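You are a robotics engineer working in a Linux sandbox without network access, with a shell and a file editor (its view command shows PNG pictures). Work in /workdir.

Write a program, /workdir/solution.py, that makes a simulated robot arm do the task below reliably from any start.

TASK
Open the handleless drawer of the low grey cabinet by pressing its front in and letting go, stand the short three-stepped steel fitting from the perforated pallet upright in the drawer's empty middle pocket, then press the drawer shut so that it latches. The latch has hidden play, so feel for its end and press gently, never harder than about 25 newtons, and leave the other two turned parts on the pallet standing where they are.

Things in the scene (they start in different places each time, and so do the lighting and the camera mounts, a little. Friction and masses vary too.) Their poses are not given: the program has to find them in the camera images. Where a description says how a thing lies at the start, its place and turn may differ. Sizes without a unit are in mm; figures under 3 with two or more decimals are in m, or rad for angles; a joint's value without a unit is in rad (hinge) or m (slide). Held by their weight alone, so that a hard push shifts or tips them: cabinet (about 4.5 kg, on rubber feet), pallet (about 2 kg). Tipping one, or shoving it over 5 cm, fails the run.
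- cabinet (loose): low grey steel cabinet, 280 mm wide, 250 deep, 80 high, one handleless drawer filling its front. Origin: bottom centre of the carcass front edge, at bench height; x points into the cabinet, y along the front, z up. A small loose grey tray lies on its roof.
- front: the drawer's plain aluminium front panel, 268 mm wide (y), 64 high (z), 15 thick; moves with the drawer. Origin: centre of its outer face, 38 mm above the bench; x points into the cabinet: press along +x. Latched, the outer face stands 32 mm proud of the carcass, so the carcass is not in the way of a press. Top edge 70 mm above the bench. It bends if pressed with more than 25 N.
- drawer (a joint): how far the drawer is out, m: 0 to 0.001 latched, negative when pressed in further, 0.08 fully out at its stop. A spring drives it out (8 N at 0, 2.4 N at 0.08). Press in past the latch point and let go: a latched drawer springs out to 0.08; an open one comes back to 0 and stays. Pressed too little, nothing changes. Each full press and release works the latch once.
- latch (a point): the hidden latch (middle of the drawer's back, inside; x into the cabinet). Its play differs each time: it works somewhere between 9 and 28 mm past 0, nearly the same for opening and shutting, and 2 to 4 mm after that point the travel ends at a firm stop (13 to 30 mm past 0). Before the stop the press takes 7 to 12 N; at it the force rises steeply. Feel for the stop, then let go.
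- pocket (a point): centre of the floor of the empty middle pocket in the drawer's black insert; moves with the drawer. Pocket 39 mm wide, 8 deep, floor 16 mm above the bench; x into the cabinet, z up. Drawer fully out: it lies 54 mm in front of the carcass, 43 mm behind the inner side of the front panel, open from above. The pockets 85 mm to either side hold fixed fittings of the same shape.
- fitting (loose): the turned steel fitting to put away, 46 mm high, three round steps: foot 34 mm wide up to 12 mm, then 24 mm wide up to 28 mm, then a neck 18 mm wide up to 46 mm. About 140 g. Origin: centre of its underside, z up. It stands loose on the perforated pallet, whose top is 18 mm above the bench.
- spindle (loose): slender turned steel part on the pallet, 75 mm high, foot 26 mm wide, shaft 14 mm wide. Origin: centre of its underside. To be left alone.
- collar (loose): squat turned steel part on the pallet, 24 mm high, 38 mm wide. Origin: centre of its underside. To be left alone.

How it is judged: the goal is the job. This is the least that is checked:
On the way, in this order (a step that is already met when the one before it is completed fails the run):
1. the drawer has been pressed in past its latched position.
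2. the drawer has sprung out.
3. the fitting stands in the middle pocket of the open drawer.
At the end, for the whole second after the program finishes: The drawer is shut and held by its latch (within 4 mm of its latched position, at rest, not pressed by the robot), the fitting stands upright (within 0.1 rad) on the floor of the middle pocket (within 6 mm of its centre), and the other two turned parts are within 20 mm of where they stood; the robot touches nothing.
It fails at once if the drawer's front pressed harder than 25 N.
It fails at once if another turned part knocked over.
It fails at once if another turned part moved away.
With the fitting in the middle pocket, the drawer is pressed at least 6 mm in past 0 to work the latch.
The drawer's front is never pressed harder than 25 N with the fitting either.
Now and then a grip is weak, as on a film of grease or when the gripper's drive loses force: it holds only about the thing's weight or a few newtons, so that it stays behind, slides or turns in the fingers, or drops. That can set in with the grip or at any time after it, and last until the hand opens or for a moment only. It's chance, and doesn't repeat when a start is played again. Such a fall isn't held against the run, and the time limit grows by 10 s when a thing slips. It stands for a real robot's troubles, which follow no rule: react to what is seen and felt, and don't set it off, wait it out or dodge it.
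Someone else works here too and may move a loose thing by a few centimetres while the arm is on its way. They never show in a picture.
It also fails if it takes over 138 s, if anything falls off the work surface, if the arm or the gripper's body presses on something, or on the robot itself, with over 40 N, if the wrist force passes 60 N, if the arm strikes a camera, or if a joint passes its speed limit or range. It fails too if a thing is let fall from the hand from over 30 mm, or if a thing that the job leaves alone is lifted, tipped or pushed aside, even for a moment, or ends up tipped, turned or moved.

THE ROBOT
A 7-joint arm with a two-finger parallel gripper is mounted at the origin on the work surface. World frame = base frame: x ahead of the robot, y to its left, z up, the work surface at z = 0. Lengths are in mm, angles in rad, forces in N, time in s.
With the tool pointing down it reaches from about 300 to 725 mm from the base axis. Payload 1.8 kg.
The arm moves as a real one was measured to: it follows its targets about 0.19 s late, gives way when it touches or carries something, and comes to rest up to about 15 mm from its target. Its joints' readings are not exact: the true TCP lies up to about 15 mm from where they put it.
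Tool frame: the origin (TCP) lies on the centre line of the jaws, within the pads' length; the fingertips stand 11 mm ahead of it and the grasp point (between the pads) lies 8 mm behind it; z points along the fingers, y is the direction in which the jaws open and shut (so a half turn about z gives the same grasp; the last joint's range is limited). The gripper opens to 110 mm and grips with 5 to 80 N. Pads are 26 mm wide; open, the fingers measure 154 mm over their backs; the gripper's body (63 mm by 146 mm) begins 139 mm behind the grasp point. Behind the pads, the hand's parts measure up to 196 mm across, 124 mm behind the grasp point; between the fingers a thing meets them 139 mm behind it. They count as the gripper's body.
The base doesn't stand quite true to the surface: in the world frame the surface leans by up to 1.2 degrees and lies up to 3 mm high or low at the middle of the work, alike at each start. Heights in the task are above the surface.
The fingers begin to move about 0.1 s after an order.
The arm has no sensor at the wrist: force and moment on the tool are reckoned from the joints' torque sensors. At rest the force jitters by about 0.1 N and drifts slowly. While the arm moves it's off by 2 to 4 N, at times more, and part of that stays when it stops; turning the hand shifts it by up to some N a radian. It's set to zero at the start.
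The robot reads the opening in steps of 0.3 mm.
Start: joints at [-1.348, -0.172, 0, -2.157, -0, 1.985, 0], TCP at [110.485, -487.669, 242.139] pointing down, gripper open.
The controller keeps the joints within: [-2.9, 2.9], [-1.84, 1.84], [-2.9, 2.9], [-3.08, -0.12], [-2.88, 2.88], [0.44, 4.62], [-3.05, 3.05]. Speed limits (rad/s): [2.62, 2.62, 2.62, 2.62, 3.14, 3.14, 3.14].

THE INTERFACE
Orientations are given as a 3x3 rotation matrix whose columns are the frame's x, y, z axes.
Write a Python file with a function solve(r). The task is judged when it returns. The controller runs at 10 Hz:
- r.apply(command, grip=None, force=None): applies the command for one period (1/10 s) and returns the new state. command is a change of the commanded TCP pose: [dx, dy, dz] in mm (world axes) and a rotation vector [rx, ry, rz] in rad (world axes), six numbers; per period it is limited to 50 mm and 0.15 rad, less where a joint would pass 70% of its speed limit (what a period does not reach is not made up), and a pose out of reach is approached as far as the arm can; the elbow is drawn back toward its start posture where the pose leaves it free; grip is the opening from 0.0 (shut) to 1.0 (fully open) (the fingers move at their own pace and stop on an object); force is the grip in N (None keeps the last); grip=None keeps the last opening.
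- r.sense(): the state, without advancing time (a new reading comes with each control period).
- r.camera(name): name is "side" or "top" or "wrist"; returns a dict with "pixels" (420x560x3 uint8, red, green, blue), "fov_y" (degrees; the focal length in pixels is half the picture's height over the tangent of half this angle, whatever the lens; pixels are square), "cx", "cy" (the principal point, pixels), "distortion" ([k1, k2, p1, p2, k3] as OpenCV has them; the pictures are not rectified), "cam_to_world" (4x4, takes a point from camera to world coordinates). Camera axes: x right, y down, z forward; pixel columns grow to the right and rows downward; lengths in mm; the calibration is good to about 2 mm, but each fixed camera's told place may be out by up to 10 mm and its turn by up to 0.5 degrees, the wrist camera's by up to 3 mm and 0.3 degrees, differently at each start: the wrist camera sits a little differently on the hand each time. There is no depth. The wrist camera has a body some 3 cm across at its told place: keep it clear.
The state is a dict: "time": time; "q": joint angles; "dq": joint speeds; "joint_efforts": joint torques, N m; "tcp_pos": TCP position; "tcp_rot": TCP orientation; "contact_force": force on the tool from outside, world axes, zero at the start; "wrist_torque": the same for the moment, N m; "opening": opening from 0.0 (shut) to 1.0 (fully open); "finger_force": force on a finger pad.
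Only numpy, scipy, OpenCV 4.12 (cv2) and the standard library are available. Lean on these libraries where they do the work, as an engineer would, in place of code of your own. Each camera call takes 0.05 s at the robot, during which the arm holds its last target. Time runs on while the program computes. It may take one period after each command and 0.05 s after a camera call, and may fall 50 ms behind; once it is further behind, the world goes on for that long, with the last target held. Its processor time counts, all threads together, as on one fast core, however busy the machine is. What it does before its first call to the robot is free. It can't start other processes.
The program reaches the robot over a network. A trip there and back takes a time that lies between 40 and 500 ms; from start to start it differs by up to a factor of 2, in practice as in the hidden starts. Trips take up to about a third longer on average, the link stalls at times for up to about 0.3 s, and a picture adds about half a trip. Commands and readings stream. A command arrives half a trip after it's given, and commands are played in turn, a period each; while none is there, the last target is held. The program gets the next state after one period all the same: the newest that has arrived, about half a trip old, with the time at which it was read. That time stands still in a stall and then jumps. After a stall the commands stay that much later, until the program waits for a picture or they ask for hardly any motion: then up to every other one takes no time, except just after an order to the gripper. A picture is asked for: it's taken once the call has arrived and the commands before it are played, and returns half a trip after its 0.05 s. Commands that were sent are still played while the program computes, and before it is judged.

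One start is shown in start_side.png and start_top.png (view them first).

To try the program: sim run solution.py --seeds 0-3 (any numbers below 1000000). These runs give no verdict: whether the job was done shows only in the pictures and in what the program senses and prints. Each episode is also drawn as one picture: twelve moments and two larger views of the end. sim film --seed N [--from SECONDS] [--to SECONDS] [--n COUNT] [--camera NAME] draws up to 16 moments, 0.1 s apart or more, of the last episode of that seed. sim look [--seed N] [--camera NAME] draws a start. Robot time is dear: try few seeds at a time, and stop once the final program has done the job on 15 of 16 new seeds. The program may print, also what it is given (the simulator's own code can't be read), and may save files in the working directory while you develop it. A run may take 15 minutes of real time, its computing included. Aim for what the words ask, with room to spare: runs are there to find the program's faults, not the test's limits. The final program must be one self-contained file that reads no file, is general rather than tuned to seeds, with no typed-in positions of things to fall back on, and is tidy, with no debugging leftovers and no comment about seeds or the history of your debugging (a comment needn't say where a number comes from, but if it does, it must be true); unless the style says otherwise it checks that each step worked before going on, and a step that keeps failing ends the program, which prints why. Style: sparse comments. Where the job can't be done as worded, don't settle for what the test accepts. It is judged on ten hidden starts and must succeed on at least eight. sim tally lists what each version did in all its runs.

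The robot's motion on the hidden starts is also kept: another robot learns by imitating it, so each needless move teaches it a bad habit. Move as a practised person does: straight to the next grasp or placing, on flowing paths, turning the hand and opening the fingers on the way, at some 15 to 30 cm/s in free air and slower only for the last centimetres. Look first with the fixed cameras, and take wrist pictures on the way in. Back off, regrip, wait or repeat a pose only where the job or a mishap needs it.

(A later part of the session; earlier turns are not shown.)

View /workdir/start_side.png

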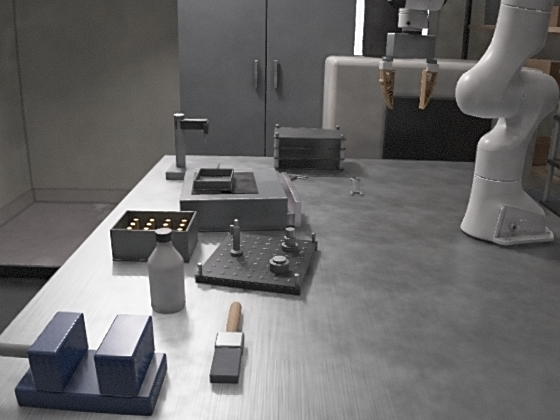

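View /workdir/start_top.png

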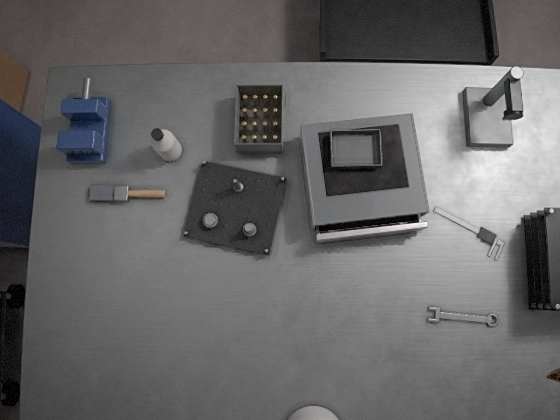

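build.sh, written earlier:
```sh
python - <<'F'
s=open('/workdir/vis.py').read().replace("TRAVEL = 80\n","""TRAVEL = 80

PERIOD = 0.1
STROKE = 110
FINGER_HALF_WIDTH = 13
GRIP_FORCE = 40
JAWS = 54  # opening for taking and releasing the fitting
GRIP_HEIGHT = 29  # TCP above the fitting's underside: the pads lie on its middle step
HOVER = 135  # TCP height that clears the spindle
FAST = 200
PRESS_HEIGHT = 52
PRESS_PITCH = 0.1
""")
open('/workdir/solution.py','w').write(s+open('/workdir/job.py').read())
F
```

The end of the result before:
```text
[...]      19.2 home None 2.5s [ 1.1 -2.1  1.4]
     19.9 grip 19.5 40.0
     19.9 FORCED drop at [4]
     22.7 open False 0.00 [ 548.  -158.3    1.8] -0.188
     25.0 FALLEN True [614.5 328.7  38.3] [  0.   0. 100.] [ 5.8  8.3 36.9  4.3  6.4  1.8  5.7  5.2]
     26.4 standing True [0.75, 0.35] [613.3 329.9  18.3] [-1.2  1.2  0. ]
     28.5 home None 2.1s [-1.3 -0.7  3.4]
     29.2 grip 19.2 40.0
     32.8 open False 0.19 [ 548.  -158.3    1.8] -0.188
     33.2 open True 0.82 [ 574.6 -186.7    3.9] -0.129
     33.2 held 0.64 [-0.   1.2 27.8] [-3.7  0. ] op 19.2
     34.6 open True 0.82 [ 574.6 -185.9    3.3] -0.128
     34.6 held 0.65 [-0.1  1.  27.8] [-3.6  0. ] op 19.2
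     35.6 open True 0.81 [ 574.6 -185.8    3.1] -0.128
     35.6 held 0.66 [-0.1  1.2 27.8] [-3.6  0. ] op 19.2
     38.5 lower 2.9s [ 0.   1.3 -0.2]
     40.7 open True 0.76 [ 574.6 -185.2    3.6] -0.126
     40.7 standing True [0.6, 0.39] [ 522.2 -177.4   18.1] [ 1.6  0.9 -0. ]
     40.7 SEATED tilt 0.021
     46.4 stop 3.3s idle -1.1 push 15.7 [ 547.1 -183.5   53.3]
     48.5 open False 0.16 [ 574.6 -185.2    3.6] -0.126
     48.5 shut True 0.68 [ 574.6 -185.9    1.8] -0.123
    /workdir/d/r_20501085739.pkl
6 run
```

```bash
cd /workdir && cat build.sh && cat vis.py
```

```bash
cd /workdir && cat job.py; cat hook.py; cat dev.py
```

```text
python - <<'F'
s=open('/workdir/vis.py').read().replace("TRAVEL = 80\n","""TRAVEL = 80

PERIOD = 0.1
STROKE = 110
FINGER_HALF_WIDTH = 13
GRIP_FORCE = 40
JAWS = 54  # opening for taking and releasing the fitting
GRIP_HEIGHT = 24  # where the pads meet the fitting, along its axis
HOVER = 135  # TCP height that clears the spindle
FAST = 200
PRESS_HEIGHT = 52
PRESS_PITCH = 0.1
CREEP = 1.5  # how far the hand strays outward in a slow descent
""")
open('/workdir/solution.py','w').write(s+open('/workdir/job.py').read())
F
"""Open a push-to-open drawer, stand the stepped fitting in its middle pocket and latch it again.

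Lengths are in mm. A pose is a 4x4 matrix; a place is (x, y, z, yaw).
"""
from functools import cache
from itertools import permutations, product

import cv2
import numpy as np
from numpy.lib.stride_tricks import sliding_window_view
from scipy.spatial.transform import Rotation

X, Y, Z = np.eye(3)

# Turned parts as (radius, top height) of each step.
FITTING = ((17, 12), (12, 28), (9, 46))
COLLAR = ((19, 18), (13, 24))
SPINDLE = ((13, 5), (7, 62), (4, 75))
MIDDLE = 20 * Z  # of the fitting
LYING_TILT, LYING_HEIGHT = 1.8, 15  # its axis and middle when it lies on a flat surface
PALLET_TOP = 18
POCKET = np.array([-54.0, 0, 16])
POCKET_DEPTH = 8
PANEL_PROUD = 32
TRAVEL = 80

BORDER = 60  # pixels of padding around a picture


class Failure(Exception):
    """The job cannot go on."""


class Slip(Exception):
    """The fitting has left the fingers."""


def pose(position, rotation=np.eye(3)):
    T = np.eye(4)
    T[:3, :3], T[:3, 3] = rotation, position
    return T


def turn(rotvec):
    return Rotation.from_rotvec(rotvec).as_matrix()


def placed(place):
    return pose(place[:3], turn(place[3] * Z))


def carry(T, points):
    return points @ T[:3, :3].T + T[:3, 3]


def yaw_of(T):
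    return np.arctan2(T[1, 0], T[0, 0])


# An edge model has one row per point: position, tangent, a direction across the edge,
# and whether that side is known to be the darker one (1) or not (0).

def line(a, b, across, darker=1, n=20):
    a, b = np.array(a, float), np.array(b, float)
    rest = np.r_[(b - a) / np.linalg.norm(b - a), across, darker]
    return np.c_[np.linspace(a, b, n), np.tile(rest, (n, 1))]


def circle(radius, z, n=40, darker=1):
    a = np.linspace(0, 2 * np.pi, n, endpoint=False)
    out = np.c_[np.cos(a), np.sin(a), 0 * a]
    return np.c_[radius * out + z * Z, np.cross(Z, out), out, np.full(n, darker)]


def outline(x0, x1, half, z, n=20):
    """A dark rectangle on a lighter ground."""
    return np.vstack([line((x0, -half, z), (x0, half, z), X, n=n), line((x1, -half, z), (x1, half, z), -X, n=n),
                      line((x0, -half, z), (x1, -half, z), Y, n=n), line((x0, half, z), (x1, half, z), -Y, n=n)])


def moved(model, T):
    R = T[:3, :3]
    return np.c_[carry(T, model[:, :3]), model[:, 3:6] @ R.T, model[:, 6:9] @ R.T, model[:, 9]]


def cabinet_edges(out):
    face = -PANEL_PROUD - out
    edges = [outline(65, 225, 100, 80, n=14), line((0, -115, 80), (0, 115, 80), -X),
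             line((face + 12, -115, 70), (face + 12, 115, 70), X), line((face, -130, 70), (face, 130, 70), -X, 0)]
    for side in (-1, 1):
        edges += [line((5, 140 * side, 80), (70, 140 * side, 80), Y, 0, 8),
                  line((face + 2, 134 * side, 70), (face + 10, 134 * side, 70), Y, 0, 6)]
    return np.vstack(edges)


def turned_edges(steps, eye, lit=True):
    """The rims and flanks of a turned part that can be seen from eye, in the part's frame.

    When lit from above, its flat faces are lighter than what lies around them.
    """
    edges, base = [], 0
    bearing, reach = np.arctan2(eye[1], eye[0]), np.hypot(*eye[:2])
    for radius, top in steps:
        radius *= 0.99
        edges.append(circle(radius, top, 40 if lit else 60, lit))
        if not lit:
            edges.append(circle(radius, base, 40, 0))
        if reach > 0.3 * abs(eye[2]):
            for a in bearing + np.arccos(min(1, radius / reach)) * np.array([-1, 1]):
                out = np.array([np.cos(a), np.sin(a), 0])
                edges.append(line(radius * out + (base + 2) * Z, radius * out + (top - 2) * Z, out, 0, 5 if lit else 10))
        base = top
    edges = np.vstack(edges)
    rays = eye - edges[:, :3]
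    rays /= np.linalg.norm(rays, axis=1, keepdims=True)
    path = edges[:, None, :3] + rays[:, None] * np.arange(1.5, 80, 1.5)[:, None]
    distance, height = np.hypot(path[..., 0], path[..., 1]), path[..., 2]
    hidden = np.zeros(len(edges), bool)
    for radius, top in steps:
        hidden |= ((distance < 0.97 * radius) & (height > 0) & (height < top)).any(1)
    return edges[~hidden]


@cache
def fitting_sketch(angle):
    """The fitting's edges as seen from angle off its axis, on its +x side."""
    return turned_edges(FITTING, 300 * np.array([np.sin(angle), 0, np.cos(angle)]), lit=False)[::2]


def facing(T, point):
    """T spun about its own z until its x points toward point."""
    x, y, _ = carry(np.linalg.inv(T), point)
    return T @ placed((0, 0, 0, np.arctan2(y, x)))


def leaning(centre, heading, tilt):
    """The fitting with its middle at centre and its neck tilted toward heading."""
    return pose(centre, turn(heading * Z) @ turn(tilt * Y)) @ pose(-MIDDLE)


def tilt_of(T):
    return np.arccos(np.clip(T[2, 2], -1, 1))


def heading_of(T):
    return np.arctan2(T[1, 2], T[0, 2])


def finger_corners(opening, side):
    """Hull of one finger in the tool frame."""
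    sections = ((11, 12.5, 2), (-50, 13, 22), (-110, 14, 45))
    return np.array([(x, side * (opening / 2 + y), z) for z, half, thick in sections
                     for x in (-half, half) for y in (0, thick)])


def finger_edges(opening):
    edges = []
    for side in (-1, 1):
        pad = side * opening / 2
        edges += [line((-9, pad, 10.5), (9, pad, 10.5), Z, 0, 20), line((-12.7, pad, 5), (-12.7, pad, -60), X, 0),
                  line((12.7, pad + 4.3 * side, 5), (12.7, pad + 21.5 * side, -40), Y, 0, 14)]
    return np.vstack(edges)


class View:
    """A calibrated picture that edge models are matched against."""

    def __init__(self, shot, correction=np.eye(4)):
        pixels = shot["pixels"]
        self.pose = shot["cam_to_world"] @ correction
        self.eye = self.pose[:3, 3]
        self.size = np.array(pixels.shape[1::-1])
        self.focal = self.size[1] / 2 / np.tan(np.radians(shot["fov_y"]) / 2)
        self.centre = np.array([shot["cx"], shot["cy"]])
        self.lens = np.array(shot["distortion"], float)
        self.grey = np.log(cv2.cvtColor(pixels, cv2.COLOR_RGB2GRAY).astype(np.float32) + 20)
        self.clear = np.ones_like(self.grey)
        self.gradients, self.directions = {}, None

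    def hide(self, corners):
        hull = cv2.convexHull(self.project(corners).round().astype(np.int32))
        cv2.fillConvexPoly(self.clear, hull, 0)
        cv2.polylines(self.clear, [hull], True, 0, 4)
        self.gradients, self.directions = {}, None

    def hide_part(self, steps, T):
        for radius, top in steps:
            self.hide(carry(T, np.vstack([circle(radius + 1, z, 16)[:, :3] for z in (0, top)])))

    def project(self, points):
        p = (points - self.eye) @ self.pose[:3, :3]
        xy = p[..., :2] / p[..., 2:]
        r2 = xy[..., :1] ** 2 + xy[..., 1:] ** 2
        return xy * (1 + r2 * (self.lens[0] + r2 * self.lens[1])) * self.focal + self.centre

    def on_plane(self, pixel, z):
        K = np.array([[self.focal, 0, self.centre[0]], [0, self.focal, self.centre[1]], [0, 0, 1]])
        ray = self.pose[:3, :3] @ np.r_[cv2.undistortPoints(np.array([[pixel]], float), K, self.lens).ravel(), 1]
        return self.eye + ray * (z - self.eye[2]) / ray[2]

    @staticmethod
    def sample(image, uv):
        return cv2.remap(image, uv.astype(np.float32), None, cv2.INTER_LINEAR)

    def grey_at(self, points):
        return self.sample(self.grey, self.project(np.array(points, ndmin=3)))

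    def slopes(self, blur):
        if blur not in self.gradients:
            smooth = cv2.GaussianBlur(self.grey, (0, 0), blur)
            self.gradients[blur] = cv2.merge([cv2.Sobel(smooth, -1, dx, 1 - dx, scale=blur / 3.2) * self.clear
                                              for dx in (1, 0)])
        return self.gradients[blur]

    def normals(self, edges):
        uv = self.project(edges[:, :3])
        along = self.project(edges[:, :3] + edges[:, 3:6]) - uv
        n = along[:, ::-1] * (1, -1) / (np.linalg.norm(along, axis=1, keepdims=True) + 1e-9)
        across = self.project(edges[:, :3] + edges[:, 6:9]) - uv
        return uv, n * np.sign((n * across).sum(1, keepdims=True))

    def strength(self, slopes, uv, n, darker):
        g = self.sample(slopes, uv)
        fall = -(g[..., 0] * n[:, 0] + g[..., 1] * n[:, 1])
        return np.maximum(fall, -fall * np.where(darker, 0.3, 1))

    def agreement(self, T, reach):
        """How well the edges, however faint, run along a fitting's near T: (score, pose).

        reach is in pixels. Rims and either flank all have to agree, which parallel lines do not.
        """
        if self.directions is None:
            g = self.slopes(0.9)[..., 0] + 1j * self.slopes(0.9)[..., 1]
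            self.directions = np.pad(g * g / (abs(g) ** 2 + 0.06 ** 2), BORDER).astype(np.complex64)
        T = facing(T, self.eye)
        sight = carry(np.linalg.inv(T), self.eye)
        uv, n = self.normals(moved(fitting_sketch(round(np.arctan2(sight[0], sight[2]), 1)), T))
        n = n @ (1, 1j)
        corner = (uv.round().astype(int) + BORDER - reach).clip(0, self.size + 2 * (BORDER - reach) - 1)
        windows = sliding_window_view(self.directions, (2 * reach + 1,) * 2)
        foot, middle = self.project(carry(T, np.array([0 * Z, MIDDLE])))
        side = np.sin(np.angle(n) - np.angle((middle - foot) @ (1, 1j)))
        scores = np.zeros((3, 2 * reach + 1, 2 * reach + 1))
        for total, group in zip(scores, (abs(side) <= 0.75, side > 0.75, side < -0.75)):
            weights = np.conj(n[group] ** 2).astype(np.complex64) / max(group.sum(), 1)
            total += np.einsum("n,nij->ij", weights, windows[corner[group, 1], corner[group, 0]]).real
        score = (scores.min(0) + scores.mean(0)) / 2
        row, column = divmod(score.argmax(), 2 * reach + 1)
        centre = carry(T, MIDDLE)
        return score.max(), pose(self.on_plane(middle + (column - reach, row - reach), centre[2]) - centre) @ T

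    def detail_within(self, points):
        """How much edge contrast the outline of points takes in."""
        hull = cv2.convexHull(self.project(points).round().astype(np.int32))
        inside = cv2.fillConvexPoly(np.zeros(self.grey.shape, np.uint8), hull, 1)
        return (self.slopes(1.0)[cv2.dilate(inside, np.ones((3, 3))) > 0] ** 2).sum()

    def busy_spots(self, count):
        """Pixels around which edges run in more than one direction."""
        g = np.tanh(self.slopes(1.4) / 0.2)
        xx, xy, yy = (cv2.GaussianBlur(g[..., i] * g[..., j], (0, 0), 10) for i, j in ((0, 0), (0, 1), (1, 1)))
        busy = xx + yy - np.hypot(xx - yy, 2 * xy)
        peaks = np.argwhere((busy == cv2.dilate(busy, np.ones((21, 21)))) & (self.clear > 0))
        return peaks[np.argsort(-busy[tuple(peaks.T)])[:count], ::-1]

    def search(self, model, T, reach, step, yaws=(0,), blur=1.2):
        """The best match over level shifts and turns of T: (score, pose)."""
        slopes = self.slopes(blur)
        grid = np.arange(-(reach // step), reach // step + 1) * step
        shifts = np.stack(np.meshgrid(grid, grid, [0]), -1).reshape(-1, 3)
        best = (-1, T)
        for yaw in yaws:
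            turned = pose(T[:3, 3], turn(yaw * Z) @ T[:3, :3])
            edges = moved(model, turned)
            uv = self.project(edges[:, :3] + shifts[:, None])
            score = np.tanh(self.strength(slopes, uv, self.normals(edges)[1], edges[:, 9]) / 0.25).mean(1)
            if score.max() > best[0]:
                best = (score.max(), pose(shifts[score.argmax()]) @ turned)
        return best

    def refine(self, model, T, freedom, spans=(4, 2.5, 1.5)):
        """Fit a model's pose to the edges nearby: (share of visible points on an edge, pose).

        freedom gives the expected error of T along and about its own axes; 0 holds one fixed.
        """
        slopes = self.slopes(0.7)
        freedom = np.array(freedom, float)
        free = np.flatnonzero(freedom)

        def shifted(x):
            d = np.zeros(6)
            d[free] = x * freedom[free]
            return T @ pose(d[:3], turn(d[3:]))

        x = np.zeros(len(free))
        for span in spans:
            uv, n = self.normals(moved(model, shifted(x)))
            offsets = np.arange(-span - 0.5, span + 0.51, 0.25)
            profile = self.strength(slopes, uv + offsets[:, None, None] * n, n, model[:, 9])
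            peak = profile[1:-1] * ((profile[1:-1] >= profile[2:]) & (profile[1:-1] >= profile[:-2]))
            pick = (np.tanh(peak / 0.3) / (1 + (offsets[1:-1, None] / span) ** 2)).argmax(0)
            weight = np.tanh(peak[pick, np.arange(len(pick))] / 0.1)
            found = uv + offsets[pick + 1, None] * n

            def misfit(x):
                return ((self.project(carry(shifted(x), model[:, :3])) - found) * n).sum(1)

            error = misfit(x)
            J = np.stack([(misfit(x + 0.01 * e) - error) / 0.01 for e in np.eye(len(x))], 1)
            change = np.zeros(len(x))
            for scale in np.geomspace(span, max(span / 4, 0.4), 6):
                w = weight / (1 + ((error + J @ change) / scale) ** 2) ** 2
                change = -np.linalg.solve(J.T * w @ J + np.eye(len(x)), J.T * w @ error + x)
            x = x + change
        seen = self.sample(self.clear, uv[None])[0] > 0.99
        return (weight * (abs(misfit(x)) < 1))[seen].sum() / max(seen.sum(), len(model) / 3), shifted(x)

    def part_edges(self, steps, T, lit=True):
        return turned_edges(steps, carry(np.linalg.inv(T), self.eye), lit)

    def find_shape(self, z, template, radius, yaws, ignore=None):
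        """Match a light and dark template anywhere within the arm's reach on the plane z."""
        cell = 4.0
        gx, gy = np.meshgrid(np.arange(200, 900, cell), np.arange(-600, 600, cell), indexing="ij")
        plan = self.grey_at(np.stack([gx, gy, 0 * gx + z], -1))
        plan = np.tanh((plan - cv2.GaussianBlur(plan, (0, 0), 5)) / 0.1)
        allowed = (np.hypot(gx, gy) < 800) & (np.hypot(gx, gy) > 280)
        if ignore is not None:
            allowed &= np.hypot(gx - ignore[0], gy - ignore[1]) > 200
        u, v = np.meshgrid(*[np.arange(-radius, radius + 1, cell)] * 2, indexing="ij")
        best = (-1, None)
        for yaw in yaws:
            c, s = np.cos(yaw), np.sin(yaw)
            match = cv2.filter2D(plan, -1, template(c * u + s * v, c * v - s * u).astype(np.float32)) * allowed
            i = match.argmax()
            if match.flat[i] > best[0]:
                best = (match.flat[i], placed((gx.flat[i], gy.flat[i], 0, yaw)))
        return best


def patch(x, y, x0, x1, half):
    return ((x > x0) & (x < x1) & (abs(y) < half)).astype(float)


def contrast(light, dark):
    return light / light.sum() - dark / dark.sum()


def dark_border(x, y, x0, x1, half):
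    inner, edge, outer = (patch(x, y, x0 - m, x1 + m, half + m) for m in (-15, 0, 15))
    return contrast(outer - edge, edge - inner)


def cabinet_template(x, y):
    """The mat on the roof and the gap behind the front, centred 100 mm into the cabinet."""
    x = x + 100
    gap = contrast(patch(x, y, 0, 15, 120) + patch(x, y, -32, -20, 120), patch(x, y, -17, 0, 120))
    return dark_border(x, y, 65, 225, 100) + gap / 2


def pallet_holes():
    centres = np.stack(np.meshgrid(np.arange(-78, 79, 26), np.arange(-91, 92, 26), [PALLET_TOP]), -1)
    return np.vstack([moved(circle(5, 0, 8, 0), pose(c)) for c in centres.reshape(-1, 3)])


PALLET_EDGES = outline(-100, 100, 110, PALLET_TOP, n=30)
PALLET_DETAIL = np.vstack([PALLET_EDGES, pallet_holes()])


def survey(top):
    """Poses of the cabinet and the pallet, and the places of fitting, collar and spindle."""
    score, middle = top.find_shape(80, cabinet_template, 192, np.arange(-0.6, 0.61, 0.05))
    if score < 0.8:
        raise Failure("the cabinet is not to be seen")
    _, cabinet = top.refine(cabinet_edges(0), middle @ pose(-100 * X), (5, 5, 0, 0, 0, 0.05), (3, 1.5))
    score, pallet = top.find_shape(PALLET_TOP, lambda x, y: dark_border(x, y, -100, 100, 110), 176,
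                                   np.arange(-1.6, 1.6, 0.1), ignore=carry(cabinet, 145 * X))
    if score < 0.7:
        raise Failure("the pallet is not to be seen")
    _, pallet = top.refine(PALLET_EDGES, pallet, (5, 5, 0, 0, 0, 0.05), (3, 1.5))
    return cabinet, pallet, survey_parts(top, pallet)


def survey_parts(top, pallet):
    """The light spots on the pallet, told apart by their outlines."""
    gx, gy = np.meshgrid(np.arange(-88.0, 89, 2), np.arange(-98.0, 99, 2), indexing="ij")
    points = carry(pallet, np.stack([gx, gy, 0 * gx + PALLET_TOP + 12], -1))
    plan = top.grey_at(points)
    light = cv2.morphologyEx(cv2.GaussianBlur(plan, (0, 0), 1.5), cv2.MORPH_TOPHAT, np.ones((23, 23)))
    light = cv2.GaussianBlur(light, (0, 0), 4, borderType=cv2.BORDER_CONSTANT)
    matches = []
    for _ in range(5):
        spot = points.reshape(-1, 3)[light.argmax()] - 12 * Z
        light[np.linalg.norm(points - spot, axis=-1) < 40] = -1
        matches.append([top.search(top.part_edges(steps, pose(spot)), pose(spot), 8, 1, blur=0.6)
                        for steps in (FITTING, COLLAR, SPINDLE)])
    order = max(permutations(range(5), 3), key=lambda o: sum(matches[i][kind][0] for kind, i in enumerate(o)))
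    return [matches[i][kind][1][:3, 3] for kind, i in enumerate(order)]
```

```text


def hand_down(position, yaw, pitch=0.0):
    """A tool pose pointing down; pitch leans the fingertips ahead."""
    return pose(position, turn(yaw * Z) @ turn(-pitch * Y) @ np.diag([1.0, -1, -1]))


def rotation_between(a, b):
    return Rotation.from_matrix(b[:3, :3] @ a[:3, :3].T).as_rotvec()


def twist(T):
    """The hand's turn away from the arm's own direction, which the last joint has to make."""
    return (yaw_of(T) - np.arctan2(T[1, 3], T[0, 3]) + np.pi) % (2 * np.pi) - np.pi


def hand_points(opening):
    """Points on the fingers, the gripper's body and the camera, in the tool frame."""
    fingers = [(x, side * (opening / 2 + share * min(7 + 0.4 * (11 - z), 28)), z) for x, side, share, z
               in product((-14, 0, 14), (-1, 1), (0, 0.5, 1), (11, 3, -6, -16, -28, -42, -58, -76, -100))]
    body = list(product((-36, 36), (-100, -50, 0, 50, 100), (-130, -180, -230, -290))) + [(95, -11, -200)]
    return np.array(fingers + body, float)


def ease(u):
    u = np.clip(u, 0, 1)
    return u * u * (3 - 2 * u)


class Arm:
    """Streams targets to the soft, late arm and keeps track of what was sent."""

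    def __init__(self, robot):
        self.robot = robot
        self.state = robot.sense()
        self.target = self.pose
        self.sent = []
        self.holding = False
        self.overview = View(robot.camera("top"))
        asked = robot.sense()["time"]
        shot = robot.camera("wrist")
        trip = (robot.sense()["time"] - asked - 0.05) / 1.5
        self.lag = np.clip(trip, 0.04, 0.55) / PERIOD + 2.5  # periods from a command to its reading
        self.calibrate(shot)

    def calibrate(self, shot):
        """Correct the wrist camera's mount by where it sees the fingers."""
        view, fingers = View(shot), finger_edges(self.opening)
        _, hand = view.search(fingers, self.pose, 4, 0.5)
        fit, hand = view.refine(fingers, hand, (2, 2, 0.7, 0, 0, 0), (3, 2, 1.5))
        self.mount = np.linalg.inv(hand if fit > 0.4 else self.pose) @ view.pose
        self.correction = np.linalg.inv(view.pose) @ self.pose @ self.mount

    @property
    def pose(self):
        return pose(self.state["tcp_pos"], self.state["tcp_rot"])

    @property
    def opening(self):
        return self.state["opening"] * STROKE

    @property
    def force(self):
        return np.array(self.state["contact_force"])

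    def step(self, target, opening=None):
        command = np.r_[target[:3, 3] - self.target[:3, 3], rotation_between(self.target, target)]
        grip = None if opening is None else opening / STROKE
        self.state = self.robot.apply(command, grip=grip, force=GRIP_FORCE)
        self.target = target
        self.sent.append(target)
        if self.holding and self.opening < 5:
            self.holding = False
            raise Slip

    def shift(self, offset):
        self.step(pose(offset) @ self.target)

    def look(self):
        """A wrist view without the fingers, and the hand's pose when it was taken."""
        while np.linalg.norm(((self.sent[-4] - self.target) @ self.mount)[:3, 3]) > 16:  # or the picture blurs
            self.step(self.target)
        view = View(self.robot.camera("wrist"), self.correction)
        self.state = self.robot.sense()
        self.sent += [self.target] * 4
        hand = view.pose @ np.linalg.inv(self.mount)
        for side in (-1, 1):
            view.hide(carry(hand, finger_corners(self.opening, side)))
        return view, hand

    def move(self, *legs, opening=None):
        """Flow through (pose, mean speed) legs, each begun before the last has ended."""
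        start = last = self.target
        plan, end, previous = [], 0, 0
        legs = list(legs)
        while legs:
            goal, speed = legs.pop(0)
            if abs(twist(goal) - twist(last)) > 2.4:
                x, y, z = (last[:3, 3] + goal[:3, 3]) / 2
                legs.insert(0, (goal, speed))
                goal = hand_down((x, y, z), np.arctan2(y, x) + (twist(goal) + twist(last)) / 2)
            offset, rotvec = goal[:3, 3] - last[:3, 3], rotation_between(last, goal)
            duration = max(np.linalg.norm(offset) / speed, np.linalg.norm(rotvec) / 0.7, 0.4)
            begin = end - 0.45 * min(duration, previous)
            plan.append((begin, duration, offset, rotvec))
            last, end, previous = goal, begin + duration, duration
        for t in np.arange(1, np.ceil(end / PERIOD) + 1) * PERIOD:
            position, rotation = start[:3, 3], start[:3, :3]
            for begin, duration, offset, rotvec in plan:
                share = ease((t - begin) / duration)
                position, rotation = position + share * offset, turn(share * rotvec) @ rotation
            self.step(pose(position, rotation), opening)
            opening = None

    def bound_for(self, point):
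        """Where a point of the hand will be once the commands already sent have taken effect."""
        recent = np.array([carry(T, point) for T in self.sent[-14:]])[::-1]
        weights = np.exp(-0.5 * ((np.arange(len(recent)) - self.lag) / 1.3) ** 2)
        return carry(self.pose, point) + recent[0] - weights @ recent / weights.sum()

    def home_in(self, point, goal, speed, tolerance):
        """Bring a point of the hand to goal, making up for joint friction and load on the way."""
        for n in range(32):
            left, miss = goal - self.bound_for(point), goal - carry(self.pose, point)
            arrived = (abs(left) < tolerance).all() and (abs(miss) < tolerance + 2 * Z).all()
            blocked = carry(self.target, point)[2] < goal[2] - 14
            if n > 2 and arrived or blocked:
                return
            limit = speed * PERIOD * min(1, (n + 1) / 2)
            self.shift(np.clip(left * (0.4, 0.4, 0.3), -limit, limit))

    def lower(self, point, goal, rim=0):
        """Steer a point of the hand down to goal, lined up by rim above it, until it rests on something."""
        aim = goal - CREEP * np.r_[goal[:2], 0] / np.linalg.norm(goal[:2])
        sag = self.bound_for(point)[2] - carry(self.target, point)[2]
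        idle, heights, floor_in = self.force[2], [], self.lag + 3
        for n in range(70):
            left = aim - self.bound_for(point)
            gap = -left[2] - rim - 2
            lined_up = np.hypot(*left[:2]) < 1.2 or gap < -1 or not rim or n > 35
            drop = np.clip(0.2 * gap, 1.8 if lined_up else 0.3, 5)
            limit = 2 if gap > -4 else 0.3
            self.shift(np.r_[np.clip(0.35 * left[:2], -limit, limit), -drop])
            heights.append((self.state["time"], carry(self.pose, point)[2]))
            floor_in = floor_in - 1 if lined_up and gap < 2 else self.lag + 3
            landed = (floor_in < 0 or self.force[2] > idle + 6) and at_rest(heights, 0.2, 0.5)
            if landed or carry(self.target, point)[2] + sag < goal[2] - 30:
                break
        rest = carry(self.pose, point)
        self.shift(max(0, rest[2] - sag - carry(self.target, point)[2] - 2) * Z)
        return rest

    def grip(self):
        """Close the fingers, and once more if the grip comes out weak."""
        jaws = self.opening
        for regrip in (False, True):
            track = []
            for _ in range(25):
                self.step(self.target, 0)
                track.append((self.state["time"], self.opening))
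                if self.opening < jaws - 4 and at_rest(track, 0.1, 0.7):
                    break
            if regrip or self.opening < 5 or self.state["finger_force"] > GRIP_FORCE / 2:
                break
            for _ in range(int(self.lag) + 3):
                self.step(self.target, jaws)
        self.holding = True

    def release(self):
        self.holding = False
        for _ in range(3):
            self.step(self.target, JAWS)

    def feel_for_stop(self, direction, idle, enough):
        """Push along direction, slower as the force grows, until the travel ends."""
        track, start = [], self.target[:3, 3] @ direction
        while self.target[:3, 3] @ direction < start + 130:
            push = idle - self.force @ direction
            stale = bool(track) and self.state["time"] == track[-1][0]
            track.append((self.state["time"], self.pose[:3, 3] @ direction))
            if push > 19.5 or push > enough and at_rest(track, 0.3, 0.5):
                return
            self.shift(direction * PERIOD * (0 if stale else np.clip(2.4 * (enough + 2.5 - push), 6, 24)))
        raise Failure("no stop was felt behind the drawer's front")


def at_rest(track, seconds, distance):
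    """Whether a list of (time, position) has stayed within distance for its last seconds."""
    now, here = track[-1]
    earlier = [x for t, x in track if t <= now - seconds + 0.02]
    return bool(earlier) and abs(here - earlier[-1]) < distance


NEIGHBOURS = [pose(85 * side * Y) for side in (-1, 1)]


class Scene:
    """Where the things are, in the arm's own coordinates once the wrist camera has seen them."""

    def __init__(self, top):
        self.cabinet, self.pallet, (fitting, *others) = survey(top)
        self.top, self.fitting, self.ruled_out = top, pose(fitting), []
        self.collar, self.spindle = (carry(np.linalg.inv(self.pallet), p) for p in others)

    @property
    def seat(self):
        return self.cabinet @ pose(POCKET)

    def level(self, position, yaw):
        """A pose that lies true to the bench."""
        return pose(position, self.pallet[:3, :3] @ turn((yaw - yaw_of(self.pallet)) * Z))

    def surface(self, points):
        """Height of what lies under points, the fitting and the other turned parts left out."""
        x, y, above_cabinet = carry(np.linalg.inv(self.cabinet), points).T
        u, v, above_pallet = carry(np.linalg.inv(self.pallet), points).T
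        y, u, v = abs(y), abs(u), abs(v)
        drawer = (x > -114) & (x < 0) & (y < 123)
        to_fixed = np.hypot(x - POCKET[0], y - 85)
        solids = [((x >= 0) & (x < 250) & (y < 140), 80), ((x > -114) & (x < -97) & (y < 135), 70),
                  (drawer & ((y > 117) | (x > -12)), 50), (drawer, POCKET[2]),
                  (drawer & (np.hypot(x - POCKET[0], y) > 19.5), POCKET[2] + POCKET_DEPTH),
                  ((u < 100) & (v < 110), PALLET_TOP), (np.hypot(u - 93, v - 103) < 6, PALLET_TOP + 22)]
        solids += [(to_fixed < radius, POCKET[2] + top) for radius, top in FITTING]
        above = np.where(np.hypot(u, v) < np.hypot(x + 54, y), above_pallet, above_cabinet)
        return points[:, 2] - above + np.max([where * height for where, height in solids], axis=0)

    def surface_around(self, point, radius):
        return self.surface(point + np.vstack([circle(r, 0, 16)[:, :3] for r in (0, radius / 2, radius)]))

    def clashes(self, points):
        """A count of the points that would touch something, with the parts to be left alone weighing most."""
        count = (points[:, 2] < self.surface(points)).sum()
        local = carry(np.linalg.inv(self.pallet), points)
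        for place, radius, height in ((self.collar, 26, 30), (self.spindle, 22, 85)):
            count += 20 * ((np.hypot(*(local - place).T[:2]) < radius) & (local[:, 2] < place[2] + height)).sum()
        return count

    def see_shut_drawer(self, view, reach):
        model = cabinet_edges(0)
        _, T = view.search(model[::2], self.cabinet, reach, 3, np.arange(-reach, reach + 1, 6) / 250, blur=2.5)
        fit, T = view.refine(model, T, (5, 10, 6, 0, 0, 0.05), (6, 3, 1.5))
        if fit > 0.35:
            self.cabinet = T
        return fit > 0.35

    def see_open_drawer(self, view, reach):
        """Locate the open drawer by the two fittings fixed in it."""
        def model(seat):
            return np.vstack([moved(view.part_edges(FITTING, seat @ side), side) for side in NEIGHBOURS])

        _, T = view.search(model(self.seat)[::3], self.seat, reach, 2.5, np.arange(-reach, reach + 1, 6) / 250, 2.2)
        _, T = view.search(model(T), T, 3, 1, (-0.012, 0, 0.012))
        for spans in ((5, 3), (2, 1.5)):
            fit, T = view.refine(model(T), T, (4, 4, 8, 0, 0, 0.03), spans)
        if fit > 0.45:
            self.cabinet = T @ pose(-POCKET)
        return fit > 0.45

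    def see_pallet(self, view):
        """Follow the pallet and its parts if it was moved, and take the bench's lean from it."""
        _, start = view.search(PALLET_EDGES[::3], self.pallet, 68, 4, np.arange(-0.24, 0.25, 0.04), blur=3)
        fits = []
        for height in (-7, 0, 7):
            _, T = view.search(PALLET_DETAIL[::2], pose(height * Z) @ start, 6, 1.5, (-0.02, 0, 0.02))
            fits.append(view.refine(PALLET_DETAIL, T, (3, 3, 5, 0.015, 0.015, 0.02), (4, 2.5, 1.5)))
        fit, T = max(fits, key=lambda f: f[0])
        if fit > 0.25:
            self.pallet, self.fitting = T, T @ np.linalg.inv(self.pallet) @ self.fitting
            self.cabinet = self.level(self.cabinet[:3, 3], yaw_of(self.cabinet))

    def see_standing(self, view, around, reach):
        """Look for the fitting upright near around, at the same height."""
        def match(steps, T, reach):
            for stride, span, step, blur in ((2, reach, 1.5, 1.6), (1, 3, 0.5, 1.0)):
                _, T = view.search(view.part_edges(steps, T)[::stride], T, span, step, blur=blur)
            return view.refine(view.part_edges(steps, T), T, (3, 3, 0, 0, 0, 0), (2.5, 1.5))

        fit, T = match(FITTING, self.level(around, 0), reach)
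        if fit < 0.45:
            return False
        if match(COLLAR, T, 6)[0] > fit:
            self.collar = carry(np.linalg.inv(self.pallet), T[:3, 3])
            return False
        self.fitting = T
        return True

    def see_seated(self, view):
        """Whether the fitting stands upright on the floor of the pocket."""
        before = self.fitting
        if not self.see_standing(view, self.seat[:3, 3], 9) or self.is_bare_pocket(view, self.fitting):
            self.fitting = before
            return False
        _, T = view.refine(view.part_edges(FITTING, self.fitting), self.fitting, (3, 3, 0, 0.2, 0.2, 0), (4, 2.5, 1.5))
        if np.linalg.norm(self.fitting[:3, 3] - self.seat[:3, 3]) < 4.5 and T[:3, 2] @ self.seat[:3, 2] > np.cos(0.1):
            return True
        self.fitting = before
        return False

    def see_fallen(self, view, pixels=None):
        """Look for the fitting in any attitude, near the given pixels or wherever something shows."""
        view.hide_part(COLLAR, self.pallet @ pose(self.collar))
        view.hide_part(SPINDLE, self.pallet @ pose(self.spindle))
        for side in NEIGHBOURS:
            view.hide_part(FITTING, self.seat @ side)
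        matches = []
        for pixel in view.busy_spots(8) if pixels is None else pixels:
            score, T = self.match_fallen(view, pixel)
            if all(np.linalg.norm((carry(T, MIDDLE) - p)[:2]) > 15 for p in self.ruled_out):
                matches.append((score, T))
        score, T = max(matches, key=lambda m: m[0], default=(0, None))
        if score > 0.14:
< truncated lines 313-361 >
...rasps = []
        for (cost, direction, pitch), opening, along in product(attitudes, (JAWS, 44, 36), (0, 4)):
            hand = hand_down(carry(self.fitting, (GRIP_HEIGHT + 6 * (tilt > 0.7) + along) * Z), direction, pitch) @ pose(-3 * Z)
            tips = carry(hand, np.array([(-FINGER_HALF_WIDTH, 0, 11), (FINGER_HALF_WIDTH, 0, 11)]))
            hand = hand @ pose(-max(0, self.surface_around(tips.mean(0), 8).min() + 2 - tips[:, 2].min()) * Z)
            if abs(twist(hand)) < 2.88:
                cost += (JAWS - opening) / 20 + along / 4 + self.clashes(carry(hand, hand_points(opening)))
                grasps.append((cost, hand, opening))
        return min(grasps, key=lambda g: g[0])[1:]

    def plan_stand(self, held, now):
        """The hand's pose that sets the held fitting on free bench, as upright as the hand can lean."""
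        pitch = np.clip(np.arctan2(held[0, 2], -held[2, 2]), -0.8, 1.1)
        options = []
        for radius, bearing, side in product((340, 380, 420, 460), np.arange(-0.45, 0.5, 0.1), (-1, 1)):
            spot = radius * np.array([np.cos(bearing), np.sin(bearing), 0])
            ground = self.surface_around(spot, 75)
            hand = hand_down(spot, bearing + side * np.pi / 2, pitch)
            foot = carry(hand @ held, circle(FITTING[0][0], 0)[:, :3])
            hand[2, 3] += ground[0] - foot[:, 2].min()
            cost = 100 * (ground.max() > 12) + self.clashes(carry(pose(-4 * Z) @ hand, hand_points(JAWS + 20)))
            options.append((cost + abs(twist(hand) - twist(now)) + np.linalg.norm(spot - now[:3, 3]) / 300, hand))
        return min(options, key=lambda o: o[0])[1]


class Job:
    def __init__(self, robot):
        self.arm = Arm(robot)
        self.scene = Scene(self.arm.overview)
        self.held = None  # the fitting's pose in the tool frame
        self.grip_width, self.slid = None, False

    def at_cabinet(self, x, z, pitch=PRESS_PITCH):
        cabinet = self.scene.cabinet
        return hand_down(carry(cabinet, np.array([x, 0, z])), yaw_of(cabinet), pitch)

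    def press(self, out, attempt):
        """Go down ahead of the front and push it in to its stop."""
        arm, inward = self.arm, self.scene.cabinet[:3, 0]
        touch = -PANEL_PROUD - FINGER_HALF_WIDTH
        arm.move((self.at_cabinet(touch - out - 24, PRESS_HEIGHT), 120), opening=0)
        idle = []
        for _ in range(5):
            arm.shift(inward * 3.5)
            idle.append(arm.force @ inward)
        while out and (self.at_cabinet(touch + 4, PRESS_HEIGHT)[:3, 3] - arm.target[:3, 3]) @ inward > 0:
            arm.shift(inward * 7)
        arm.feel_for_stop(inward, np.median(idle), 15.5 + 1.5 * attempt)

    def open_drawer(self):
        arm, scene = self.arm, self.scene
        for attempt in range(3):
            arm.move((self.at_cabinet(-75, 125), FAST), opening=0)
            if not any(scene.see_shut_drawer(arm.look()[0], reach) for reach in (60, 90)):
                raise Failure("the shut drawer is not to be seen")
            self.press(0, attempt)
            arm.move((self.at_cabinet(-140, PRESS_HEIGHT), 130), (self.at_cabinet(-140, HOVER, 0), 150))
            if any(scene.see_open_drawer(arm.look()[0], reach) for reach in (18, 54)):
                return
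        raise Failure("the drawer does not spring out")

    def shut_drawer(self):
        arm, scene = self.arm, self.scene
        for attempt in range(3):
            self.press(TRAVEL, attempt)
            arm.move((self.at_cabinet(-90, PRESS_HEIGHT), 110), (self.at_cabinet(-90, 125), 150))
            for reach in (12, 54):
                view, _ = arm.look()
                if scene.see_open_drawer(view, reach):
                    break
                if scene.see_shut_drawer(view, reach):
                    return
            arm.move((self.at_cabinet(-145, 125), FAST))
        raise Failure("the drawer does not latch")

    def go_to_pallet(self):
        arm, scene = self.arm, self.scene
        above = np.r_[scene.fitting[:2, 3], HOVER + scene.cabinet[2, 3]]
        arm.move((hand_down(above, yaw_of(scene.cabinet)), FAST), opening=JAWS)
        view, _ = arm.look()
        scene.see_pallet(view)
        if not scene.see_standing(view, scene.fitting[:3, 3], 54):
            self.hunt(scene.fitting[:3, 3])

    def hunt(self, near):
        """Find the fitting again around near; returns whether it stands in the pocket."""
        arm, scene = self.arm, self.scene
        yaw = yaw_of(scene.cabinet)
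        legs = [(pose((HOVER - arm.target[2, 3]) * Z) @ arm.target, 120)] if arm.target[2, 3] < HOVER - 15 else []
        for offset in ((-45, 0), (-170, 0), (60, 0), (-45, 150), (-45, -150)):
            spot = (near + turn(yaw * Z)[:, :2] @ offset)[:2]
            spot *= np.clip(np.linalg.norm(spot), 310, 680) / np.linalg.norm(spot)
            arm.move(*legs, (hand_down(np.r_[spot, 170], yaw), FAST), opening=JAWS)
            legs = []
            view, _ = arm.look()
            scene.see_open_drawer(view, 12)
            if scene.see_seated(view):
                return True
            if tilt_of(scene.fitting) < 0.12 and scene.see_standing(view, scene.fitting[:3, 3], 12):
                return False
            if scene.see_fallen(view):
                return False
        raise Failure("the fitting is lost")

    def pick(self):
        arm, scene = self.arm, self.scene
        upright = tilt_of(scene.fitting) < 0.12
        for _ in range(3):
            hand, opening = scene.plan_grasp(yaw_of(scene.cabinet))
            ready = hand @ pose(-45 * Z)
            legs = [(ready, 100)]
            if np.linalg.norm((ready - arm.target)[:2, 3]) > 20 or np.linalg.norm(rotation_between(arm.target, hand)) > 0.3:
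                legs.insert(0, (pose(max(0, min(arm.target[2, 3], HOVER) - ready[2, 3]) * Z) @ ready, FAST))
            arm.move(*legs, opening=opening)
            view, _ = arm.look()
            before = scene.fitting
            if not (upright and scene.see_standing(view, before[:3, 3], 45)
                    or scene.see_fallen(view, [view.project(carry(before, MIDDLE))])):
                scene.ruled_out = scene.ruled_out[-2:] + [carry(before, MIDDLE)]
                raise Slip
            change = carry(scene.fitting, MIDDLE) - carry(before, MIDDLE)
            if np.linalg.norm(change) < 12 and scene.fitting[:3, 2] @ before[:3, 2] > np.cos(0.2):
                break
        arm.home_in(np.zeros(3), hand[:3, 3] + change, 60, (3, 2.5, 1.5))
        arm.grip()
        self.held = centred(np.linalg.inv(arm.pose) @ scene.fitting)
        self.grip_width, self.slid = arm.opening, False

    def see_held(self, view, hand):
        """Update the fitting's pose in the hand. The fingers close further when it slides toward their tips."""
        closed = self.grip_width - self.arm.opening
        if closed > 0.8:
            self.held = pose(min(2.2 * closed, 16) * Z) @ self.held
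            self.grip_width, self.slid = self.arm.opening, True
        if not self.slid:
            model = view.part_edges(FITTING, hand @ self.held, lit=False)
            _, T = view.search(model, hand @ self.held, 2, 0.5, blur=1.0)
            fit, T = view.refine(model, T, (3, 1, 0.3, 0, 0.02, 0), (2.5, 1.5))
            if fit > 0.4:
                self.held = np.linalg.inv(hand) @ T

    def over_pocket(self, height):
        """The hand's pose that holds the fitting upright, height above the pocket's floor."""
        return self.scene.seat @ pose(height * Z) @ np.linalg.inv(self.held)

    def lift(self):
        return pose(max(HOVER + 8 - self.arm.target[2, 3], 0) * Z) @ self.arm.target, 150

    def stand_up(self):
        """Stand a fitting that is held askew on the bench, to take it anew from above."""
        arm, scene = self.arm, self.scene
        hand = scene.plan_stand(self.held, arm.target)
        foot = carry(self.held, circle(FITTING[0][0], 0)[:, :3])
        lowest = foot[carry(hand, foot)[:, 2].argmin()]
        arm.move(self.lift(), (pose((HOVER + 8 - hand[2, 3]) * Z) @ hand, FAST), (pose(25 * Z) @ hand, 110))
        arm.lower(lowest, carry(hand, lowest))
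        spot = carry(arm.pose, self.held[:3, 3])
        arm.release()
        clear = pose(12 * Z) @ arm.target @ pose(-40 * Z)
        arm.move((clear, 60), (pose(90 * Z) @ clear, 150))
        scene.fitting = pose(np.r_[spot[:2], scene.surface(spot[None])])
        return self.hunt(spot)

    def place(self):
        """Put the held fitting in the pocket; returns whether it stands there."""
        arm, scene = self.arm, self.scene
        arm.move(self.lift(), (self.over_pocket(90), FAST))
        for tries in range(4):
            view, hand = arm.look()
            if not any(scene.see_open_drawer(view, reach) for reach in (12, 72)):
                raise Failure("the open drawer is not to be seen")
            self.see_held(view, hand)
            ready = self.over_pocket(42)
            if tries and np.linalg.norm((ready - hand)[:2, 3]) < 15 and np.linalg.norm(rotation_between(hand, ready)) < 0.08:
                floor = scene.seat[:3, 3]
                if arm.lower(self.held[:3, 3], floor, POCKET_DEPTH)[2] < floor[2] + 4.5 or tries > 1:
                    break
                arm.move((pose(34 * Z) @ arm.target, 60))
            else:
                arm.move((pose((arm.target - hand)[:3, 3] * (0.7, 0.7, 0)) @ ready, 90))
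        else:
            raise Failure("the fitting cannot be lined up with the pocket")
        arm.release()
        arm.move((pose(70 * Z) @ arm.target, 120), (self.at_cabinet(-135, 115), 110))
        view, _ = arm.look()
        located = any(scene.see_open_drawer(view, reach) for reach in (12, 54))
        return located and scene.see_seated(view) or self.hunt(scene.seat[:3, 3])

    def put_away(self):
        self.go_to_pallet()
        for _ in range(7):
            try:
                self.pick()
                seated = self.place() if -self.held[2, 2] > np.cos(0.35) else self.stand_up()
            except Slip:
                seated = self.hunt(self.arm.pose[:3, 3])
            if seated:
                return
        raise Failure("the fitting does not get into the pocket")


def centred(held):
    """A fitting's pose in the tool frame after the flat pads have squared it, its x as near the tool's as can be."""
    angle = np.arctan2(held[0, 2], -held[2, 2])
    rotation = turn(-angle * Y) @ np.diag([1.0, -1, -1])
    return pose(carry(held, MIDDLE) * (1, 0, 1), rotation) @ pose(-MIDDLE)


def solve(r):
    try:
        job = Job(r)
        job.open_drawer()
        job.put_away()
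        job.shut_drawer()
    except Failure as why:
        print("Stopped:", why)
A=S['Arm']; st=getattr(A.step,'orig',A.step); n=[None]
def step(self,t,opening=None):
    if self.holding and n[0] is None:
        n[0]=[4,10,16,22,29][int(abs(self.overview.eye[0])*1000)%5]; P('FORCED drop at',n)
    if n[0] is not None:
        n[0]-=1
        if n[0]==0: opening=36
        if n[0]==-3: opening=0
    st(self,t,opening)
step.orig=st; A.step=step
J=S['Job']
def nudge(name,what,d):
    f=getattr(J,name);f=getattr(f,'o2',f)
    def g(self,*a):
        sc=self.scene
        if not d: return f(self,*a)
        T=getattr(sc,what);x=d.pop();N=S['pose'](np.array(x[:3],float))@T@S['placed']((0,0,0,x[3]))
        if what=='pallet': sc.fitting=S['pose'](np.array([0,25.,0]))@N@np.linalg.inv(T)@sc.fitting
        setattr(sc,what,N);return f(self,*a)
    g.o2=f;setattr(J,name,g)
nudge('open_drawer','cabinet',[(28,-22,0,.08)]);nudge('go_to_pallet','pallet',[(-25,-25,0,-.1)]);nudge('place','cabinet',[(-25,28,0,-.06)])
import numpy as np, pickle, time, traceback, os
S={}
exec(compile(open('/workdir/solution.py').read(),'solution.py','exec'),S)
np.set_printoptions(precision=1,suppress=True,linewidth=170)
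class R:
    def __init__(s,r): s.r=r; s.log=[]; s.pics=[]; s.fits=[]; s.tag=''
    def sense(s): return s.r.sense()
    def apply(s,c,grip=None,force=None):
        st=s.r.apply(c,grip=grip,force=force); s.log.append((s.tag,np.array(c),grip,st)); return st
    def camera(s,n):
        c=s.r.camera(n); s.pics.append((n,c,s.r.sense())); return c
def solve(r):
    w=R(r); V,A,J=S['View'],S['Arm'],S['Job']; last={}
    def wrap(cls,n,after=None,tag=False):
        f=getattr(cls,n,None)
        if f is None: return
        f=getattr(f,'orig',f)
        def g(self,*a,**k):
            if tag: w.tag=n
            t0=r.sense()['time']
            o=f(self,*a,**k)
            if after: after(self,a,o,t0)
            return o
        g.orig=f; setattr(cls,n,g)
    def P(*a): print('%5.1f'%r.sense()['time'],*a)
    def ref(v,a,o,t0): w.fits.append((len(w.pics)-1,a[0],o[1],o[0])); last['f']=o[0]
    wrap(V,'refine',ref)
    yaw=S['yaw_of']
    C=S['Scene']
    cab=lambda n:lambda j,a,o,t0:P(n,o,'%.2f'%last['f'],j.cabinet[:3,3],'%.3f'%yaw(j.cabinet))
    wrap(C,'see_shut_drawer',cab('shut'));wrap(C,'see_open_drawer',cab('open'))
    wrap(C,'see_pallet',lambda j,a,o,t0:P('pallet',j.pallet[:3,3],'exp',j.fitting[:3,3]))
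    wrap(C,'see_standing',lambda j,a,o,t0:P('standing',o,[round(float(f[3]),2) for f in w.fits[-2:]] if o else '%.2f'%last['f'],j.fitting[:3,3],j.fitting[:3,3]-a[1]))
    wrap(C,'see_seated',lambda j,a,o,t0:P('SEATED' if o else 'unseated','tilt %.3f'%np.arccos(w.fits[-1][2][:3,2]@j.seat[:3,2])))
    wrap(J,'see_held',lambda j,a,o,t0:P('held %.2f'%last['f'],j.held[:3,3],j.held[:2,2]*100,'op %.1f'%j.arm.opening))
    def fal(j,a,o,t0):
        P('FALLEN',o,S['carry'](j.fitting,S['MIDDLE']),j.fitting[:3,2]*100,np.array(last.pop('m',[]))*100)
        w.fits[:]=[f for f in w.fits if f[0]!=len(w.pics)-1]+[(len(w.pics)-1,a[0].part_edges(S['FITTING'],j.fitting,False),j.fitting,float(o))]
    wrap(C,'see_fallen',fal);wrap(C,'match_fallen',lambda j,a,o,t0:last.setdefault('m',[]).append(o[0]))
    wrap(C,'plan_grasp',lambda j,a,o,t0:P('plan',o[0][:3,3],o[0][:3,2]*100,'tw %.2f'%S['twist'](o[0]),o[1]))
    wrap(C,'plan_stand',lambda j,a,o,t0:P('stand',o[:3,3],o[:3,2]*100,(o@a[0])[:3,2]*100))
    wrap(A,'grip',lambda m,a,o,t0:P('grip %.1f %.1f'%(m.opening,m.state['finger_force'])))
    wrap(J,'__init__',lambda j,a,o,t0:P('survey',j.scene.cabinet[:3,3],j.scene.pallet[:3,3],j.scene.fitting[:3,3],'lag %.1f'%j.arm.lag))
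    wrap(A,'move',tag=True)
    wrap(A,'home_in',lambda m,a,o,t0:P('home',o,'%.1fs'%(m.state['time']-t0),S['carry'](m.pose,a[0])-a[1]),True)
    wrap(A,'lower',lambda m,a,o,t0:P('lower %.1fs'%(m.state['time']-t0),S['carry'](m.pose,a[0])-a[1]),True)
    wrap(A,'feel_for_stop',lambda m,a,o,t0:P('stop %.1fs idle %.1f push %.1f'%(m.state['time']-t0,a[1],a[1]-m.force@a[0]),m.pose[:3,3]),True)
    if os.path.exists('/workdir/hook.py'): exec(open('/workdir/hook.py').read(),dict(S=S,w=w,P=P,np=np,r=r))
    try: S['solve'](w)
    except Exception: print(traceback.format_exc())
    finally:
        n='/workdir/d/r_%d.pkl'%(time.time_ns()//1000%10**11); print(n)
        pickle.dump((w.log,w.pics,w.fits),open(n,'wb'))
```

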